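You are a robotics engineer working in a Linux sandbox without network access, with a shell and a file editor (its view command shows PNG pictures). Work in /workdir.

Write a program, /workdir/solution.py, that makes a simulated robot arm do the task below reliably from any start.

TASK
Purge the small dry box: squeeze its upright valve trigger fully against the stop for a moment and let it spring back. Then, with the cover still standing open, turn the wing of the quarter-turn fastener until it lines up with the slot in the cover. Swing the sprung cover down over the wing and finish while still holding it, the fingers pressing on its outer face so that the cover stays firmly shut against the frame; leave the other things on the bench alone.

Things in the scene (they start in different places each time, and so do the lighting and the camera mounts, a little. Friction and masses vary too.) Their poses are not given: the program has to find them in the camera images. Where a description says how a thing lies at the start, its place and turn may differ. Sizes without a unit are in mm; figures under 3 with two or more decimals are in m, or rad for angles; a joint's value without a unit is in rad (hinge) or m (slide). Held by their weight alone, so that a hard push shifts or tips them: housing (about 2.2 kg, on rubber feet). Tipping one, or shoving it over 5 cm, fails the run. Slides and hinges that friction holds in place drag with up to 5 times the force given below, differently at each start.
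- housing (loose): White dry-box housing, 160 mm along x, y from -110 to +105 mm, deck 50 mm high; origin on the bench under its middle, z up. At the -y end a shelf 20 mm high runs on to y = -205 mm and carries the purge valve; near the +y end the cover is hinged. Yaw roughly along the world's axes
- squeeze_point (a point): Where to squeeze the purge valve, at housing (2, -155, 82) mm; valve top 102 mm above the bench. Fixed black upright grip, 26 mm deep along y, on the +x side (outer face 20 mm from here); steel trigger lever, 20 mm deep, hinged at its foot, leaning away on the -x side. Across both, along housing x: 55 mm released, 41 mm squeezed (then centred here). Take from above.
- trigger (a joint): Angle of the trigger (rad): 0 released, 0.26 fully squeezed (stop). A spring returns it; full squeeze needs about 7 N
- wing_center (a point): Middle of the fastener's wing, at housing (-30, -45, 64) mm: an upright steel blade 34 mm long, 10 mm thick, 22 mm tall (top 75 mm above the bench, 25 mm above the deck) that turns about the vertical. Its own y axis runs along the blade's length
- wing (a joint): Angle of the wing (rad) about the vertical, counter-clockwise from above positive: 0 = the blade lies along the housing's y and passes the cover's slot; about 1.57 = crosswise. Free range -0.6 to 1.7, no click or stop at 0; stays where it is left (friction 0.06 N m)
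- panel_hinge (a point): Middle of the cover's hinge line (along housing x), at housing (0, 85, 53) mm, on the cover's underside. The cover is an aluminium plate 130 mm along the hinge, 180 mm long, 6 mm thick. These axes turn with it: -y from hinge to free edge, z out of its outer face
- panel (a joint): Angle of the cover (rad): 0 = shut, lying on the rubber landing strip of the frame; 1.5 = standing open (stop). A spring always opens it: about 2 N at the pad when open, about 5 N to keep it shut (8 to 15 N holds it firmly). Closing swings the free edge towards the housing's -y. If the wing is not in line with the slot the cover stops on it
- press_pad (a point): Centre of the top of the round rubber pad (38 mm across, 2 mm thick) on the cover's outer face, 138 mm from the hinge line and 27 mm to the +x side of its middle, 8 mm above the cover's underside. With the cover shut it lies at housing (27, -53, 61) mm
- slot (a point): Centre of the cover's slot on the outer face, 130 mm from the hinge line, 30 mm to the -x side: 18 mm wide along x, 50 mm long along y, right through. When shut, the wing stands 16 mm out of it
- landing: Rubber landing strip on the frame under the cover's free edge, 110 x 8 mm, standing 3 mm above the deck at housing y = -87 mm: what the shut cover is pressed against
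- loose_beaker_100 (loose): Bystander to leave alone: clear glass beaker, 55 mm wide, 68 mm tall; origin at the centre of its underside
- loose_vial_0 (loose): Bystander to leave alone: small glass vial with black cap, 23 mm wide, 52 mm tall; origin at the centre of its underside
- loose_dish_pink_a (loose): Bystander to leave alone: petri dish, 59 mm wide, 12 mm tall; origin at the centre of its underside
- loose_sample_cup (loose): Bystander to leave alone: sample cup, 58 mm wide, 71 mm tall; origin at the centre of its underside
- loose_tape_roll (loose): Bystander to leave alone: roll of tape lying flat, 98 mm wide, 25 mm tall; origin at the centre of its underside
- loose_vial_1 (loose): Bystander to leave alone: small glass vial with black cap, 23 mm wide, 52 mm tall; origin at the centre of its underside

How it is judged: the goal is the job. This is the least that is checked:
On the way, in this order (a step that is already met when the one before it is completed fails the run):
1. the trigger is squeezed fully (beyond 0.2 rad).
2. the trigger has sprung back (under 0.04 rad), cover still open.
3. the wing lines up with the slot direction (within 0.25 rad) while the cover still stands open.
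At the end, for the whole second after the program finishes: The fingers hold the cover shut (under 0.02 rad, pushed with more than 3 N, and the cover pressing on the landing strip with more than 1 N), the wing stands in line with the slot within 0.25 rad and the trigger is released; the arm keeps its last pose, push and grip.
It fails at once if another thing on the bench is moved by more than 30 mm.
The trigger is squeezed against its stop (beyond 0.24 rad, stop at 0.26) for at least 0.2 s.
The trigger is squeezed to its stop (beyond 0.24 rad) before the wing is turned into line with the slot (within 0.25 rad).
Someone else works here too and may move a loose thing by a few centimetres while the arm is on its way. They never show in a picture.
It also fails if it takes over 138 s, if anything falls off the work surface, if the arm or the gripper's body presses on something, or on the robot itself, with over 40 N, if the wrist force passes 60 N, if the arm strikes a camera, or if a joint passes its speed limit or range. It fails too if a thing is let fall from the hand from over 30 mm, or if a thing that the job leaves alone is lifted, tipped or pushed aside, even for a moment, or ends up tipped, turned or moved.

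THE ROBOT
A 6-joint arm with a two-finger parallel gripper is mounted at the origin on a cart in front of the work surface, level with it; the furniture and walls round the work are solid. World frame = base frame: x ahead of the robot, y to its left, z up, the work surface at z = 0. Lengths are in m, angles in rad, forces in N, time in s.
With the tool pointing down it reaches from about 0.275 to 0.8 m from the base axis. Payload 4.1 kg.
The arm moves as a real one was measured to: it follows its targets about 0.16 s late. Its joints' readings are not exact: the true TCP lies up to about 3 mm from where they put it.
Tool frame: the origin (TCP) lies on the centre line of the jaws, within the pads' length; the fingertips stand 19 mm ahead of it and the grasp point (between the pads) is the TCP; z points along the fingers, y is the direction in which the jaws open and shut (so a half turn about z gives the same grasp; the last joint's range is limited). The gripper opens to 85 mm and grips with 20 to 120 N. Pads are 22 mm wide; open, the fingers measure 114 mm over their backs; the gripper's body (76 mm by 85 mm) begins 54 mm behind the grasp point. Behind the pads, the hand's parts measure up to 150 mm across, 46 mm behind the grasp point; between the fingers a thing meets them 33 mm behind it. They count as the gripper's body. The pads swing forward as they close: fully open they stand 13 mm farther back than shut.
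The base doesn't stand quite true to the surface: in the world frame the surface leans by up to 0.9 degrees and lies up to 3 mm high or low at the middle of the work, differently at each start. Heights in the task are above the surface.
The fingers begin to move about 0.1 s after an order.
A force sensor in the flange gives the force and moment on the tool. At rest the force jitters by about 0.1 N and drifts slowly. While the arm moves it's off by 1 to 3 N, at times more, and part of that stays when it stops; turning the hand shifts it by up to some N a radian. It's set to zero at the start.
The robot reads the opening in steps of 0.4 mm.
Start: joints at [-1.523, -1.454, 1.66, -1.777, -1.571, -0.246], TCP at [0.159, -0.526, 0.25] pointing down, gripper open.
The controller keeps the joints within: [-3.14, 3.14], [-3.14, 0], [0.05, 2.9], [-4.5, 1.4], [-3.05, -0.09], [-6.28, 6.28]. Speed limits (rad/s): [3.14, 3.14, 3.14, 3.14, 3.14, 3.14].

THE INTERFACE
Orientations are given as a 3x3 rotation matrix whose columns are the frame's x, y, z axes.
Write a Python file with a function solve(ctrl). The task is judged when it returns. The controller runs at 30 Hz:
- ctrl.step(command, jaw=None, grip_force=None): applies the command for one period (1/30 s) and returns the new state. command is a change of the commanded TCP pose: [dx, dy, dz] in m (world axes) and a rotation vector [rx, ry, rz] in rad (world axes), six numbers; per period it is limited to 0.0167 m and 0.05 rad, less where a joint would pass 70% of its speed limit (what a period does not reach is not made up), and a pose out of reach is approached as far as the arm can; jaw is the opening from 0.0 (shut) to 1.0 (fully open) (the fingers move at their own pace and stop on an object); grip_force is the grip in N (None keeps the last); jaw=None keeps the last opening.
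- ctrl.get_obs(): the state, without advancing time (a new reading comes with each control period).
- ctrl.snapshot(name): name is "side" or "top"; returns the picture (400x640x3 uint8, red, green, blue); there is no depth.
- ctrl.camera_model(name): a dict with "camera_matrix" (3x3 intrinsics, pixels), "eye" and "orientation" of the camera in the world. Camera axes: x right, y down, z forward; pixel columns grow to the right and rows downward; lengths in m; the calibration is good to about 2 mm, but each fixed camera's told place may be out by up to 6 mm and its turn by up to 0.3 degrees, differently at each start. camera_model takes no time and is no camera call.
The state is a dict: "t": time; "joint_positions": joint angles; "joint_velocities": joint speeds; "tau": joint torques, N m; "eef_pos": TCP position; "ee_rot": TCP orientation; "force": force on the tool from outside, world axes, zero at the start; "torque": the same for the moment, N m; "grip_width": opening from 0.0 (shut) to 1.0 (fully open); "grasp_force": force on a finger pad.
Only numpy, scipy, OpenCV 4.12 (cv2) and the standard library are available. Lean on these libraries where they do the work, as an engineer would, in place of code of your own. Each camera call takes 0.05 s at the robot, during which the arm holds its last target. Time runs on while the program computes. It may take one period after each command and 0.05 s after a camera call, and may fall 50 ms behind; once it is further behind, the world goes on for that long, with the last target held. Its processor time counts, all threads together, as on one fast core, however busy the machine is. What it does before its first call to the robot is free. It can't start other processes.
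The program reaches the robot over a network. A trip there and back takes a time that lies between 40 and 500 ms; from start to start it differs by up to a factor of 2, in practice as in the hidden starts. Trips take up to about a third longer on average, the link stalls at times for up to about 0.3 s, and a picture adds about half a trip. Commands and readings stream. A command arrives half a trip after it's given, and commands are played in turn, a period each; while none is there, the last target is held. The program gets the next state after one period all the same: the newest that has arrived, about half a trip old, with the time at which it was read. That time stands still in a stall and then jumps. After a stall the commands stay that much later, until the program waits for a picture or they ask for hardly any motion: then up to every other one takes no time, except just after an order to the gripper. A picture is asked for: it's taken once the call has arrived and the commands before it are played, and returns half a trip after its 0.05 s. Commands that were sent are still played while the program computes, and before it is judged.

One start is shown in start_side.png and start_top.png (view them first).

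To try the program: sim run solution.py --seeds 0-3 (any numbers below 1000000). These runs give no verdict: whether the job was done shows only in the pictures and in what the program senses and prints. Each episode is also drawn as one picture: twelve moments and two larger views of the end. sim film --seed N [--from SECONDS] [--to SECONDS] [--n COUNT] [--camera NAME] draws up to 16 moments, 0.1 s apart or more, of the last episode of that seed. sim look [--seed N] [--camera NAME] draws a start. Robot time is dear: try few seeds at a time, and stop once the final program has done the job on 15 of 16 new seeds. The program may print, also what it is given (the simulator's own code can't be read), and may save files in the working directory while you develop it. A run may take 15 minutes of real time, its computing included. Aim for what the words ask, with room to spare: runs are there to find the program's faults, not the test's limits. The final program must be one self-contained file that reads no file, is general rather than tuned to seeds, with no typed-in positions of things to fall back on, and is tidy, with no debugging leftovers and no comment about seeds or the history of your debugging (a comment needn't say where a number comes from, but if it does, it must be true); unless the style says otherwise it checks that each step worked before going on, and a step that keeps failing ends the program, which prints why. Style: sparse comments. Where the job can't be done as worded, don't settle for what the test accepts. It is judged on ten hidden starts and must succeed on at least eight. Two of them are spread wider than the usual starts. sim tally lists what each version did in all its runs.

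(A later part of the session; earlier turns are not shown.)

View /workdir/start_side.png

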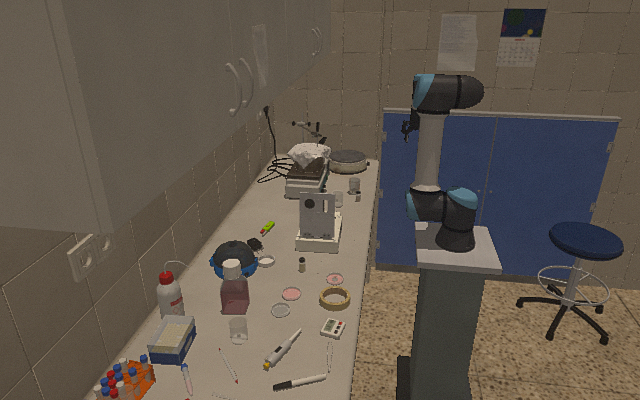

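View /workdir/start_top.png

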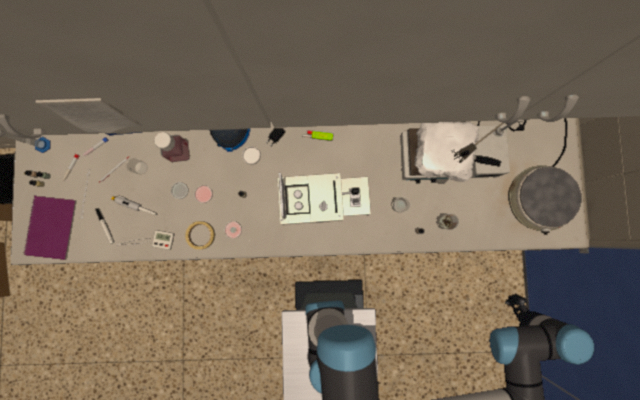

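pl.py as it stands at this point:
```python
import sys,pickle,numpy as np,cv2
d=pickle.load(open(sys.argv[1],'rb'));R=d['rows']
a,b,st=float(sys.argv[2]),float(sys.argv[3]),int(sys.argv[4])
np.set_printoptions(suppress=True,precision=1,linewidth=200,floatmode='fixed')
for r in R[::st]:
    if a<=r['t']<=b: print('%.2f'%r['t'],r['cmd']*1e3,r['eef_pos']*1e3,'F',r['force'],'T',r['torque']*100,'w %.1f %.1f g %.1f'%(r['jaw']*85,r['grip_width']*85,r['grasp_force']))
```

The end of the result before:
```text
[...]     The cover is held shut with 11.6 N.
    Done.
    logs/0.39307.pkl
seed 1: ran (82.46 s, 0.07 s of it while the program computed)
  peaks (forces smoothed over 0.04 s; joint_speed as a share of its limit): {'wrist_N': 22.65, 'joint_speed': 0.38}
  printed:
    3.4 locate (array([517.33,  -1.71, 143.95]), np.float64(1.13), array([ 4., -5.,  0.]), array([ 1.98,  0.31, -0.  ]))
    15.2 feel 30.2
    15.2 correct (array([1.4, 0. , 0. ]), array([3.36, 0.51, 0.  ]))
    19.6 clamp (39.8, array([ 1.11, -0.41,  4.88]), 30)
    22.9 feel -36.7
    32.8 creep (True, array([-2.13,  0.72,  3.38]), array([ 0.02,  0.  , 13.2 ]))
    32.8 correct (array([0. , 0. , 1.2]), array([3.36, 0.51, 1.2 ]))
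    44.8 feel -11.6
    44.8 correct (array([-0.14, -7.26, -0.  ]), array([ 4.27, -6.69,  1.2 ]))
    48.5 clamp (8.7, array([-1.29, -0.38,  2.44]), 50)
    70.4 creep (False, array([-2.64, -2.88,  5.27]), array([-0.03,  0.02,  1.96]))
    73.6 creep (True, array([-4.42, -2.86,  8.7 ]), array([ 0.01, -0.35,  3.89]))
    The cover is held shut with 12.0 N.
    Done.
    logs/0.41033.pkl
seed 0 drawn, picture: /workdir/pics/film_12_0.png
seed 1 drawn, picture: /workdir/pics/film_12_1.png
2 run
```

```bash
cd /workdir; python3 pl.py logs/0.41033.pkl 14 24 8; python3 pl.py logs/0.41033.pkl 43 83 10; sim film --seed 0 --from 55 --to 82 --n 12 --camera side
```

View /workdir/pics/film_12_1.png

```text
14.11 [ 535.4 -155.7   85.0] [ 535.4 -155.7   85.0] F [-0.4 -0.3  0.8] T [-0.3 -0.5 -0.6] w 63.0 65.4 g 0.0
14.40 [ 535.4 -155.7   85.0] [ 535.4 -155.7   85.0] F [-0.3 -0.1  0.7] T [-0.4 -0.6 -2.1] w 61.8 64.2 g 0.0
14.64 [ 535.4 -155.7   85.0] [ 535.4 -155.7   85.0] F [-0.6  0.0  0.8] T [-0.6  0.0 -0.4] w 60.6 63.1 g 0.0
14.93 [ 535.4 -155.7   85.0] [ 535.3 -155.7   85.0] F [-0.6  0.0  0.8] T [-1.3 -0.0 -1.0] w 59.4 61.5 g 0.0
15.17 [ 535.4 -155.7   85.0] [ 535.4 -155.7   85.0] F [0.8 0.1 1.2] T [  8.1 -36.8  -0.1] w 58.2 60.7 g 0.7
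15.46 [ 535.4 -155.7   85.0] [ 535.9 -155.6   85.3] F [6.7 0.6 0.8] T [  22.2 -171.1   -1.8] w 85.0 59.5 g 3.6
15.73 [ 535.4 -155.7   85.0] [ 536.1 -155.6   85.5] F [7.2 1.3 2.3] T [  33.1 -185.9   -1.0] w 85.0 57.9 g 3.8
16.00 [ 535.4 -155.7   85.0] [ 535.4 -155.7   85.0] F [-0.6 -0.3 -0.1] T [-0.1  0.5 -1.3] w 85.0 85.1 g 0.0
16.23 [ 540.6 -154.9   85.0] [ 535.4 -155.7   85.0] F [-0.6 -0.2  0.1] T [ 1.1  0.3 -0.9] w 85.0 85.1 g 0.0
16.53 [ 544.9 -154.3   85.0] [ 535.7 -155.6   85.0] F [-0.8  0.1 -0.1] T [-0.9  1.9 -2.1] w 85.0 85.1 g 0.0
16.79 [ 544.9 -154.3   85.0] [ 540.3 -155.0   85.0] F [-1.0 -0.2  0.1] T [ 0.4  1.2 -1.1] w 77.0 85.1 g 0.0
16.96 [ 544.9 -154.3   85.0] [ 543.6 -154.5   85.0] F [-0.4 -0.3  0.4] T [ 0.4 -2.2 -0.7] w 69.0 85.1 g 0.0
17.33 [ 544.9 -154.3   85.0] [ 544.9 -154.3   85.0] F [-1.2 -0.1 -0.2] T [-1.6 -1.7 -2.1] w 61.0 75.7 g 0.0
17.58 [ 544.9 -154.3   85.0] [ 544.8 -154.4   85.1] F [-3.8 -0.6  3.2] T [-14.0  93.2  -4.4] w 53.0 68.2 g 1.7
17.86 [ 544.9 -154.3   85.0] [ 544.7 -154.5   85.1] F [-4.8 -0.5  3.7] T [-17.9 111.5  -4.1] w 45.0 60.3 g 2.1
18.09 [ 544.9 -154.3   85.0] [ 544.7 -154.5   85.1] F [-5.6 -1.1  4.9] T [-20.9 136.8  -4.2] w 37.0 53.2 g 2.6
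18.34 [ 544.8 -154.3   85.0] [ 544.7 -154.5   85.1] F [-6.3 -0.7  5.4] T [-24.3 155.8  -5.1] w 35.0 45.3 g 2.9
18.59 [ 544.8 -154.3   85.0] [ 545.1 -154.5   85.4] F [-0.3  0.3  6.2] T [ -7.7  47.4 -17.7] w 35.0 39.8 g 29.8
18.86 [ 544.8 -154.3   85.0] [ 545.1 -154.5   85.4] F [ 0.2 -0.3  6.0] T [-14.6  37.9 -17.4] w 35.0 39.8 g 29.9
19.19 [ 544.8 -154.3   85.0] [ 545.1 -154.6   85.5] F [ 1.1 -0.3  5.5] T [-23.1  26.0 -17.7] w 35.0 39.8 g 30.1
19.46 [ 544.8 -154.3   85.0] [ 545.1 -154.5   85.4] F [ 1.0 -0.4  5.5] T [-20.2  27.3 -19.2] w 35.0 39.8 g 30.1
19.70 [ 544.9 -154.3   85.0] [ 545.1 -154.5   85.4] F [ 0.8 -0.5  5.7] T [-18.1  30.5 -20.5] w 35.0 39.8 g 30.0
19.98 [ 544.9 -154.3   85.0] [ 545.1 -154.5   85.4] F [ 0.3 -0.4  5.7] T [-16.6  36.1 -18.9] w 35.0 39.8 g 30.0
20.27 [ 544.9 -154.3   85.0] [ 545.1 -154.5   85.4] F [0.2 0.0 5.7] T [-14.4  36.6 -18.9] w 85.0 39.8 g 29.9
20.53 [ 544.9 -154.3   85.0] [ 545.1 -154.5   85.4] F [ 0.1 -0.4  5.7] T [-16.7  36.2 -19.8] w 85.0 39.8 g 29.9
20.75 [ 544.9 -154.3   85.0] [ 544.6 -154.3   84.7] F [-2.2 -0.8 -1.3] T [-5.3 33.9 -2.4] w 85.0 68.6 g 0.8
21.05 [ 544.9 -154.3   85.0] [ 544.9 -154.3   85.0] F [-0.6 -0.5  0.2] T [ 0.6  0.7 -1.5] w 85.0 85.1 g 0.0
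21.33 [ 544.9 -154.3   85.0] [ 544.9 -154.3   85.0] F [-0.7 -0.4  0.3] T [-1.1  0.7 -1.0] w 85.0 85.1 g 0.0
21.59 [ 544.9 -154.3   85.0] [ 544.9 -154.3   85.0] F [-0.4 -0.4  0.3] T [-0.2  0.5 -0.2] w 83.4 85.1 g 0.0
21.86 [ 544.9 -154.3   85.0] [ 544.9 -154.3   85.0] F [-0.8 -0.2  0.4] T [ 0.9 -0.2 -1.4] w 80.2 85.1 g 0.0
22.06 [ 544.9 -154.3   85.0] [ 544.9 -154.3   85.0] F [-1.0 -0.5 -0.2] T [ 0.6 -0.6 -1.6] w 77.0 83.2 g 0.0
22.33 [ 544.9 -154.3   85.0] [ 544.9 -154.3   85.0] F [-0.7 -0.5  0.3] T [-0.5  0.7 -0.1] w 73.8 80.0 g 0.0
22.65 [ 544.9 -154.3   85.0] [ 544.9 -154.3   85.0] F [-0.8 -0.7 -0.1] T [ 0.6  1.3 -0.6] w 70.6 76.1 g 0.0
22.92 [ 544.9 -154.3   85.0] [ 544.7 -154.4   85.0] F [-3.5 -0.6  2.8] T [-7.0 83.4 -4.2] w 81.3 72.9 g 1.5
23.20 [ 544.9 -154.3   85.0] [ 544.7 -154.5   85.1] F [-3.8 -0.6  3.3] T [-12.7  88.0  -3.7] w 85.0 69.4 g 1.6
23.47 [ 544.9 -154.3   85.0] [ 544.8 -154.3   85.0] F [-0.5 -0.3  0.6] T [-0.6 -0.2 -1.0] w 85.0 83.2 g 0.0
23.66 [ 544.9 -154.3  105.7] [ 544.9 -154.3   85.0] F [-0.4 -0.8  0.2] T [-0.0 -0.2 -1.8] w 85.0 85.1 g 0.0
23.97 [ 544.9 -154.3  139.3] [ 544.8 -154.3   85.9] F [0.1 0.7 0.0] T [ 2.1 -1.2 -0.7] w 85.0 85.1 g 0.0
43.02 [497.5 -50.0  77.2] [497.5 -50.0  77.2] F [1.4 3.0 0.7] T [ 1.6 -2.4  6.0] w 28.5 31.1 g 0.0
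43.40 [497.5 -50.0  77.2] [497.5 -50.0  77.2] F [1.5 3.0 0.6] T [ 1.1 -1.7  7.1] w 27.0 29.6 g 0.0
43.74 [497.5 -50.0  77.2] [497.5 -50.0  77.2] F [1.6 3.1 0.4] T [ 1.6 -2.5  7.2] w 25.5 28.0 g 0.0
44.02 [497.5 -50.0  77.2] [497.5 -50.0  77.2] F [1.8 3.2 0.6] T [ 2.7 -1.3  4.3] w 24.0 26.4 g 0.0
44.40 [497.5 -50.0  77.2] [497.5 -50.0  77.2] F [1.8 3.1 0.7] T [ 1.5 -2.5  6.9] w 22.5 24.8 g 0.0
44.69 [497.5 -50.0  77.2] [497.5 -50.0  77.2] F [1.9 3.2 0.5] T [ 2.4 -2.6  5.9] w 21.0 23.6 g 0.0
44.98 [497.5 -50.0  77.2] [497.4 -50.4  77.2] F [-0.6 -1.7  1.8] T [-116.4   64.7    2.6] w 37.3 22.1 g 2.4
45.40 [497.5 -50.0  77.2] [497.3 -50.5  77.3] F [1.4 2.9 0.8] T [5.9 0.9 5.4] w 37.3 24.0 g 0.0
45.74 [498.0 -54.1  77.2] [497.5 -50.0  77.2] F [1.9 2.8 0.3] T [ 1.9 -1.3  5.7] w 37.3 37.4 g 0.0
46.06 [498.4 -57.2  77.2] [497.5 -50.3  77.2] F [1.6 3.3 0.5] T [ 4.8 -0.1  6.2] w 33.3 37.4 g 0.0
46.37 [498.4 -57.2  77.2] [498.2 -55.7  77.2] F [ 1.7  3.4 -0.1] T [-0.1 -2.0  6.6] w 23.3 37.4 g 0.0
46.66 [498.4 -57.2  77.2] [498.4 -57.2  77.2] F [1.0 3.3 0.3] T [ 1.2 -1.4  5.3] w 13.3 30.7 g 0.0
47.02 [498.4 -57.2  77.2] [498.4 -57.2  77.2] F [1.3 3.1 0.5] T [ 1.9 -0.5  5.7] w 3.3 19.7 g 0.0
47.41 [498.4 -57.2  77.2] [498.4 -57.3  77.3] F [-0.5  2.5  3.6] T [-15.1  55.3   4.1] w 3.3 9.1 g 37.2
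47.72 [498.3 -57.2  77.2] [498.4 -57.3  77.3] F [-0.3  2.6  3.5] T [-14.9  53.7   5.0] w 3.3 8.7 g 50.0
48.04 [498.3 -57.3  77.2] [498.4 -57.4  77.3] F [0.0 3.2 3.1] T [-13.1  46.0   2.6] w 3.3 8.7 g 50.0
48.40 [498.3 -57.3  77.2] [498.3 -57.3  77.3] F [0.7 2.9 3.0] T [-12.4  30.5   3.2] w 3.3 8.7 g 49.9
48.74 [498.2 -57.3  77.2] [498.3 -57.4  77.3] F [0.6 2.8 2.5] T [-13.6  20.5   3.9] w 3.3 8.7 g 49.9
49.06 [498.2 -57.3  77.2] [498.3 -57.3  77.3] F [1.2 2.4 2.7] T [-14.1  14.9  15.0] w 3.3 8.7 g 49.7
49.31 [498.2 -57.3  77.2] [498.3 -57.3  77.3] F [1.6 2.7 1.9] T [-10.2   7.2  24.1] w 3.3 8.7 g 49.7
49.74 [498.2 -57.3  77.2] [498.3 -57.3  77.3] F [1.9 2.3 2.3] T [ 6.1 -7.6 22.4] w 3.3 8.7 g 49.7
50.08 [498.2 -57.3  77.2] [498.4 -57.2  77.3] F [2.5 4.0 1.5] T [ 25.3 -23.0  23.4] w 3.3 8.7 g 49.6
50.41 [498.2 -57.3  77.2] [498.4 -57.1  77.3] F [3.4 3.6 2.1] T [ 44.9 -50.5  21.3] w 3.3 8.7 g 49.6
50.73 [498.3 -57.3  77.2] [498.5 -57.0  77.3] F [4.2 3.6 0.5] T [ 64.3 -80.4  19.1] w 3.3 8.7 g 49.5
51.03 [498.3 -57.2  77.2] [498.6 -57.0  77.3] F [ 4.5  4.4 -0.1] T [  78.3 -111.6   20.4] w 3.3 8.7 g 49.4
51.38 [498.4 -57.2  77.2] [498.7 -56.9  77.3] F [ 6.2  4.9 -1.1] T [  90.3 -143.0   21.0] w 3.3 8.7 g 49.4
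51.72 [498.4 -57.2  77.2] [498.8 -56.8  77.3] F [ 6.6  4.8 -1.6] T [  95.9 -161.5   17.9] w 3.3 8.7 g 49.3
52.05 [498.5 -57.2  77.2] [498.8 -56.8  77.3] F [ 6.0  4.3 -1.5] T [  92.6 -163.5   17.6] w 3.3 8.7 g 49.3
52.38 [498.6 -57.1  77.2] [498.9 -56.8  77.3] F [ 5.6  3.8 -1.0] T [  89.6 -143.4   17.5] w 3.3 8.7 g 49.4
52.62 [498.7 -57.1  77.2] [498.9 -56.8  77.3] F [ 4.8  3.9 -0.5] T [  87.7 -124.3   18.6] w 3.3 8.7 g 49.4
53.05 [498.7 -57.1  77.2] [498.9 -56.8  77.3] F [3.9 3.9 0.2] T [  86.2 -102.7   17.8] w 46.0 8.7 g 49.5
53.42 [498.7 -57.1  77.2] [498.8 -56.9  77.2] F [-0.5 -0.2  0.8] T [-0.6 -3.1 -0.7] w 46.0 13.4 g 0.0
53.75 [498.7 -57.1  80.0] [498.7 -57.1  77.2] F [-0.4 -0.1  0.6] T [-0.1  1.2 -0.9] w 46.0 46.1 g 0.0
54.06 [498.7 -57.1 118.0] [498.7 -57.1  77.2] F [-0.4 -0.1  0.2] T [-0.1  1.0 -0.9] w 46.0 46.1 g 0.0
54.37 [498.7 -57.1 145.0] [498.6 -57.1  86.8] F [-0.3 -0.4 -1.2] T [ 1.3  0.0 -1.3] w 46.0 46.1 g 0.0
54.74 [475.9 -60.5 167.2] [498.9 -57.2 131.0] F [ 0.3 -0.3  0.2] T [ 1.7 -0.2 -0.4] w 0.0 46.1 g 0.0
55.08 [430.0 -67.1 211.9] [495.2 -57.6 147.9] F [-0.7  0.5 -0.4] T [ 3.2 -5.6  0.0] w 0.0 22.9 g 0.0
55.40 [419.2 -68.7 222.3] [460.4 -63.0 182.5] F [-0.4 -1.8  1.0] T [ 0.0 -0.9  0.3] w 0.0 0.0 g 0.0
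55.73 [419.2 -68.7 222.3] [424.8 -68.1 217.3] F [-1.1 -0.5  0.1] T [0.4 6.2 0.4] w 0.0 0.0 g 0.0
56.54 [419.2 -68.5 222.3] [419.2 -68.7 222.3] F [-0.1  0.2 -0.1] T [ 0.5 -0.2  1.1] w 0.0 0.0 g 0.0
56.93 [415.8 -45.1 222.3] [419.2 -68.7 222.3] F [-0.1  0.1 -0.0] T [-0.1  0.4  0.2] w 0.0 0.0 g 0.0
57.27 [408.3   6.6 222.3] [417.8 -59.3 222.3] F [-0.6  0.1 -1.2] T [-8.1 -0.2 -0.8] w 0.0 0.0 g 0.0
57.50 [400.2  62.4 222.3] [414.7 -36.9 222.3] F [-0.9 -1.0  0.9] T [-5.0 -0.3  1.9] w 0.0 0.0 g 0.0
57.87 [395.3  96.3 222.3] [406.3  22.2 222.3] F [-0.1 -0.8 -0.1] T [ 0.0  1.9 -0.7] w 0.0 0.0 g 0.0
58.23 [403.4 100.8 222.3] [398.3  76.5 222.4] F [-0.7  0.6 -1.0] T [4.9 0.6 0.3] w 0.0 0.0 g 0.0
58.61 [448.3 107.3 222.3] [396.1  99.0 222.3] F [-0.2 -0.8  0.4] T [0.3 7.5 0.1] w 0.0 0.0 g 0.0
58.92 [502.9 115.2 222.3] [420.8 103.2 222.5] F [-1.0  0.6  0.0] T [ 0.0  4.7 -0.9] w 0.0 0.0 g 0.0
59.25 [530.1 119.1 222.3] [469.0 110.2 222.6] F [-1.0  1.3  0.4] T [-0.4  2.7 -1.5] w 0.0 0.0 g 0.0
59.61 [533.8  95.3 222.3] [514.4 116.8 222.4] F [-0.3  0.1  0.2] T [ 2.9 -0.1 -1.2] w 0.0 0.0 g 0.0
59.93 [533.8  95.3 222.3] [530.3 115.0 222.3] F [-0.2  0.3  0.4] T [ 9.4 -0.4 -0.9] w 0.0 0.0 g 0.0
60.27 [533.8  95.3 222.3] [533.7  96.2 222.3] F [-0.8 -0.1  0.2] T [-2.5  0.8 -0.2] w 0.0 0.0 g 0.0
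60.60 [533.8  95.3 222.3] [533.8  95.3 222.3] F [-0.7  0.2  0.0] T [ 0.1  0.7 -0.5] w 0.0 0.0 g 0.0
60.94 [534.1  93.2 222.4] [533.8  95.3 222.3] F [-0.5  0.1  0.3] T [ 0.2  2.8 -0.4] w 0.0 0.0 g 0.0
61.26 [535.2  86.1 222.3] [533.9  94.8 222.3] F [-0.7 -0.1  0.3] T [ 2.4  0.6 -0.5] w 0.0 0.0 g 0.0
61.59 [536.9  74.3 221.5] [534.6  90.4 222.4] F [-0.3 -0.1  0.2] T [-1.2  0.2 -1.1] w 0.0 0.0 g 0.0
61.92 [539.2  58.6 218.9] [535.5  83.6 222.2] F [-0.9  3.0  1.1] T [42.3 12.1 -0.9] w 0.0 0.0 g 0.8
62.27 [541.8  40.2 213.5] [537.5  70.1 221.0] F [-2.1  1.6  2.2] T [38.9 30.3 -3.6] w 0.0 0.0 g 0.9
62.58 [544.7  20.7 204.7] [539.7  54.9 218.0] F [-1.6  1.2  2.3] T [33.9 34.4 -1.3] w 0.0 0.0 g 1.0
62.92 [547.4   1.7 192.4] [542.6  35.2 211.6] F [-1.6  1.3  3.2] T [27.8 37.6 -2.1] w 0.0 0.0 g 1.1
63.23 [549.9 -15.1 177.5] [545.3  17.1 202.7] F [-0.6  1.2  3.2] T [20.7 37.6 -1.1] w 0.0 0.0 g 1.2
63.56 [551.8 -28.8 161.1] [547.9  -1.1 190.3] F [-1.8  0.7  3.9] T [10.4 39.5 -3.6] w 0.0 0.0 g 1.3
63.93 [553.3 -39.0 145.0] [550.6 -19.4 173.1] F [-1.7  0.6  4.2] T [-9.8 44.0 -2.2] w 0.0 0.0 g 1.5
64.27 [554.3 -45.7 130.9] [552.4 -32.1 156.7] F [-2.6 -1.7  5.2] T [-28.4  51.3  -2.9] w 0.0 0.0 g 1.6
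64.59 [554.9 -49.7 120.1] [553.7 -41.1 141.4] F [-2.5 -1.3  4.6] T [-37.0  55.0  -2.2] w 0.0 0.0 g 1.8
64.93 [555.1 -51.6 113.7] [554.5 -47.3 127.8] F [-2.4 -1.7  4.9] T [-49.2  59.1  -1.4] w 0.0 0.0 g 1.9
65.24 [555.2 -52.1 112.1] [555.0 -50.5 118.8] F [-2.5 -1.8  4.7] T [-56.1  63.1  -3.1] w 0.0 0.0 g 1.9
65.60 [555.2 -52.1 112.1] [555.2 -52.2 113.2] F [-2.7 -1.9  5.0] T [-60.6  69.9  -1.3] w 0.0 0.0 g 1.9
65.93 [555.2 -52.1 112.1] [555.2 -52.4 112.4] F [-3.3 -2.1  5.3] T [-61.8  71.1  -2.6] w 0.0 0.0 g 1.9
66.17 [555.2 -52.1 112.1] [555.2 -52.4 112.4] F [-3.3 -2.4  4.9] T [-61.7  71.5  -3.2] w 0.0 0.0 g 1.9
66.57 [555.2 -52.1 112.1] [555.2 -52.4 112.4] F [-3.4 -2.2  5.4] T [-62.0  71.0  -2.3] w 0.0 0.0 g 1.9
66.92 [555.2 -52.1 112.1] [555.2 -52.4 112.4] F [-3.0 -2.3  5.2] T [-60.4  71.9  -4.3] w 0.0 0.0 g 1.9
67.27 [555.2 -52.1 112.1] [555.2 -52.4 112.4] F [-3.1 -2.1  5.1] T [-61.2  71.9  -2.7] w 0.0 0.0 g 1.9
67.58 [555.3 -52.4 110.9] [555.2 -52.4 112.4] F [-3.1 -2.0  5.3] T [-63.3  72.3  -2.9] w 0.0 0.0 g 1.9
67.94 [555.3 -52.6 109.6] [555.3 -52.5 112.1] F [-2.8 -2.4  5.3] T [-61.2  68.2  -2.4] w 0.0 0.0 g 2.0
68.25 [555.3 -52.9 108.4] [555.3 -52.8 110.7] F [-2.4 -2.1  5.3] T [-64.6  65.2  -1.6] w 0.0 0.0 g 2.0
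68.60 [555.4 -53.2 107.1] [555.4 -53.1 109.5] F [-2.5 -2.1  5.4] T [-64.6  65.3  -1.1] w 0.0 0.0 g 2.0
68.92 [555.4 -53.6 105.6] [555.4 -53.4 108.0] F [-2.9 -2.9  5.3] T [-71.8  66.8  -2.5] w 0.0 0.0 g 2.0
69.28 [555.5 -53.9 104.2] [555.5 -53.8 106.5] F [-3.3 -3.2  5.5] T [-74.1  64.6  -2.7] w 0.0 0.0 g 2.0
69.60 [555.5 -54.1 102.9] [555.5 -54.0 105.4] F [-3.3 -3.2  5.3] T [-74.4  68.6  -2.7] w 0.0 0.0 g 2.0
69.85 [555.5 -54.4 101.9] [555.5 -54.3 104.3] F [-2.9 -2.7  4.9] T [-74.1  68.6  -2.2] w 0.0 0.0 g 2.0
70.17 [555.6 -54.7 100.7] [555.5 -54.5 103.1] F [-3.1 -3.0  5.1] T [-72.9  71.7  -2.2] w 0.0 0.0 g 2.0
70.60 [555.8 -56.0  92.3] [555.6 -54.9 101.4] F [-3.0 -2.8  4.9] T [-71.2  74.2  -2.6] w 0.0 0.0 g 2.0
70.90 [555.9 -56.8  84.2] [555.7 -55.2  99.7] F [-3.6 -2.3  5.0] T [-60.5  83.2  -1.6] w 0.0 0.0 g 2.1
71.26 [555.9 -56.8  84.2] [555.8 -57.0  86.2] F [-3.4 -3.7  4.3] T [-87.1  77.7  -1.8] w 0.0 0.0 g 2.2
71.57 [555.9 -56.8  83.3] [555.9 -57.2  84.5] F [-3.4 -3.0  4.6] T [-79.1  88.1  -1.2] w 0.0 0.0 g 2.2
71.94 [555.9 -56.8  83.1] [555.9 -57.2  84.0] F [-2.9 -3.1  4.8] T [-81.4  87.2  -1.6] w 0.0 0.0 g 2.2
72.27 [555.9 -56.8  82.1] [555.9 -57.2  83.4] F [-3.2 -3.2  5.3] T [-83.2  85.1  -0.5] w 0.0 0.0 g 2.2
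72.59 [555.9 -56.9  81.7] [555.9 -57.2  82.9] F [-3.5 -2.9  5.6] T [-81.8  82.6  -0.1] w 0.0 0.0 g 2.2
72.91 [555.9 -56.9  81.1] [555.9 -57.3  82.3] F [-3.0 -3.4  5.4] T [-86.2  85.0   1.2] w 0.0 0.0 g 2.3
73.24 [555.9 -56.9  80.3] [555.9 -57.3  81.6] F [-3.2 -3.4  5.7] T [-91.1  86.9   0.4] w 0.0 0.0 g 2.3
73.61 [555.9 -56.9  79.8] [555.9 -57.3  81.1] F [-5.0 -2.9  8.7] T [-79.4 120.3   0.1] w 0.0 0.0 g 3.8
73.90 [555.9 -56.9  79.8] [556.0 -57.3  80.9] F [-8.9 -1.9 17.2] T [-41.8 245.1   0.3] w 0.0 0.0 g 8.2
74.28 [555.9 -56.9  79.8] [556.0 -57.4  80.9] F [-10.9  -1.3  20.4] T [-28.8 296.3   0.1] w 0.0 0.0 g 9.9
74.60 [555.9 -56.9  79.8] [556.0 -57.3  80.8] F [-11.3  -1.4  20.4] T [-29.3 297.2  -0.9] w 0.0 0.0 g 9.9
74.93 [555.9 -56.9  79.8] [556.0 -57.4  80.9] F [-10.7  -1.2  20.5] T [-29.1 296.0   0.1] w 0.0 0.0 g 9.9
75.27 [554.9 -57.0  80.3] [556.0 -57.4  80.8] F [-11.0  -1.3  20.5] T [-29.2 296.6  -0.2] w 0.0 0.0 g 9.9
75.58 [554.9 -57.0  80.3] [555.8 -57.4  81.0] F [-3.9 -1.8 12.9] T [-41.0 103.2  -0.2] w 0.0 0.0 g 6.1
75.91 [554.9 -57.0  80.3] [555.5 -57.4  81.1] F [ 2.7 -2.0  7.0] T [-54.3 -65.3   1.4] w 0.0 -0.0 g 3.1
76.21 [554.9 -57.0  80.3] [555.5 -57.4  81.1] F [ 2.4 -2.2  6.8] T [-55.9 -67.7   0.5] w 0.0 -0.0 g 3.0
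76.56 [555.0 -57.1  80.2] [555.5 -57.4  81.1] F [ 2.4 -2.0  7.0] T [-55.0 -68.0   1.2] w 0.0 -0.0 g 3.0
76.93 [555.2 -57.2  80.1] [555.5 -57.4  81.1] F [ 2.3 -1.9  7.0] T [-53.2 -68.7   0.3] w 0.0 -0.0 g 3.0
77.26 [555.2 -57.2  80.1] [555.6 -57.5  81.0] F [-2.4 -0.2 13.1] T [ 1.0 64.6  0.3] w 0.0 -0.0 g 6.1
77.59 [555.2 -57.2  80.1] [555.6 -57.5  81.0] F [-2.9  0.4 13.3] T [ 2.1 72.9 -0.2] w 0.0 -0.0 g 6.2
77.93 [555.2 -57.2  80.1] [555.6 -57.5  80.9] F [-2.7 -0.1 13.0] T [ 0.9 73.0 -1.4] w 0.0 -0.0 g 6.2
78.27 [555.0 -57.3  80.2] [555.6 -57.5  81.0] F [-2.7  0.0 12.9] T [ 2.5 73.6  0.7] w 0.0 -0.0 g 6.2
78.50 [555.0 -57.3  80.2] [555.6 -57.5  81.0] F [-2.2 -0.1 12.4] T [ 1.1 58.0  0.3] w 0.0 -0.0 g 5.9
78.94 [555.0 -57.3  80.2] [555.5 -57.5  81.0] F [ 0.5 -0.2 10.3] T [-4.5 -8.2  0.8] w 0.0 -0.0 g 4.8
79.26 [555.0 -57.3  80.2] [555.5 -57.5  81.0] F [ 0.5 -0.2 10.1] T [-5.5 -8.1 -0.4] w 0.0 -0.0 g 4.8
79.60 [555.0 -57.3  80.1] [555.5 -57.5  81.0] F [-0.1  0.0 10.4] T [-5.1 -8.0  0.2] w 0.0 -0.0 g 4.8
79.93 [555.0 -57.3  80.1] [555.6 -57.5  81.0] F [-0.2 -0.0 11.0] T [-2.1  0.6 -0.1] w 0.0 -0.0 g 5.0
80.27 [555.0 -57.3  80.1] [555.6 -57.5  81.0] F [-1.3  0.2 12.1] T [ 6.1 32.2  0.9] w 0.0 -0.0 g 5.7
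80.60 [555.0 -57.3  80.1] [555.6 -57.5  81.0] F [-1.1  0.1 12.0] T [ 5.9 29.7  0.3] w 0.0 -0.0 g 5.7
picture: /workdir/pics/part_0_0.png
```

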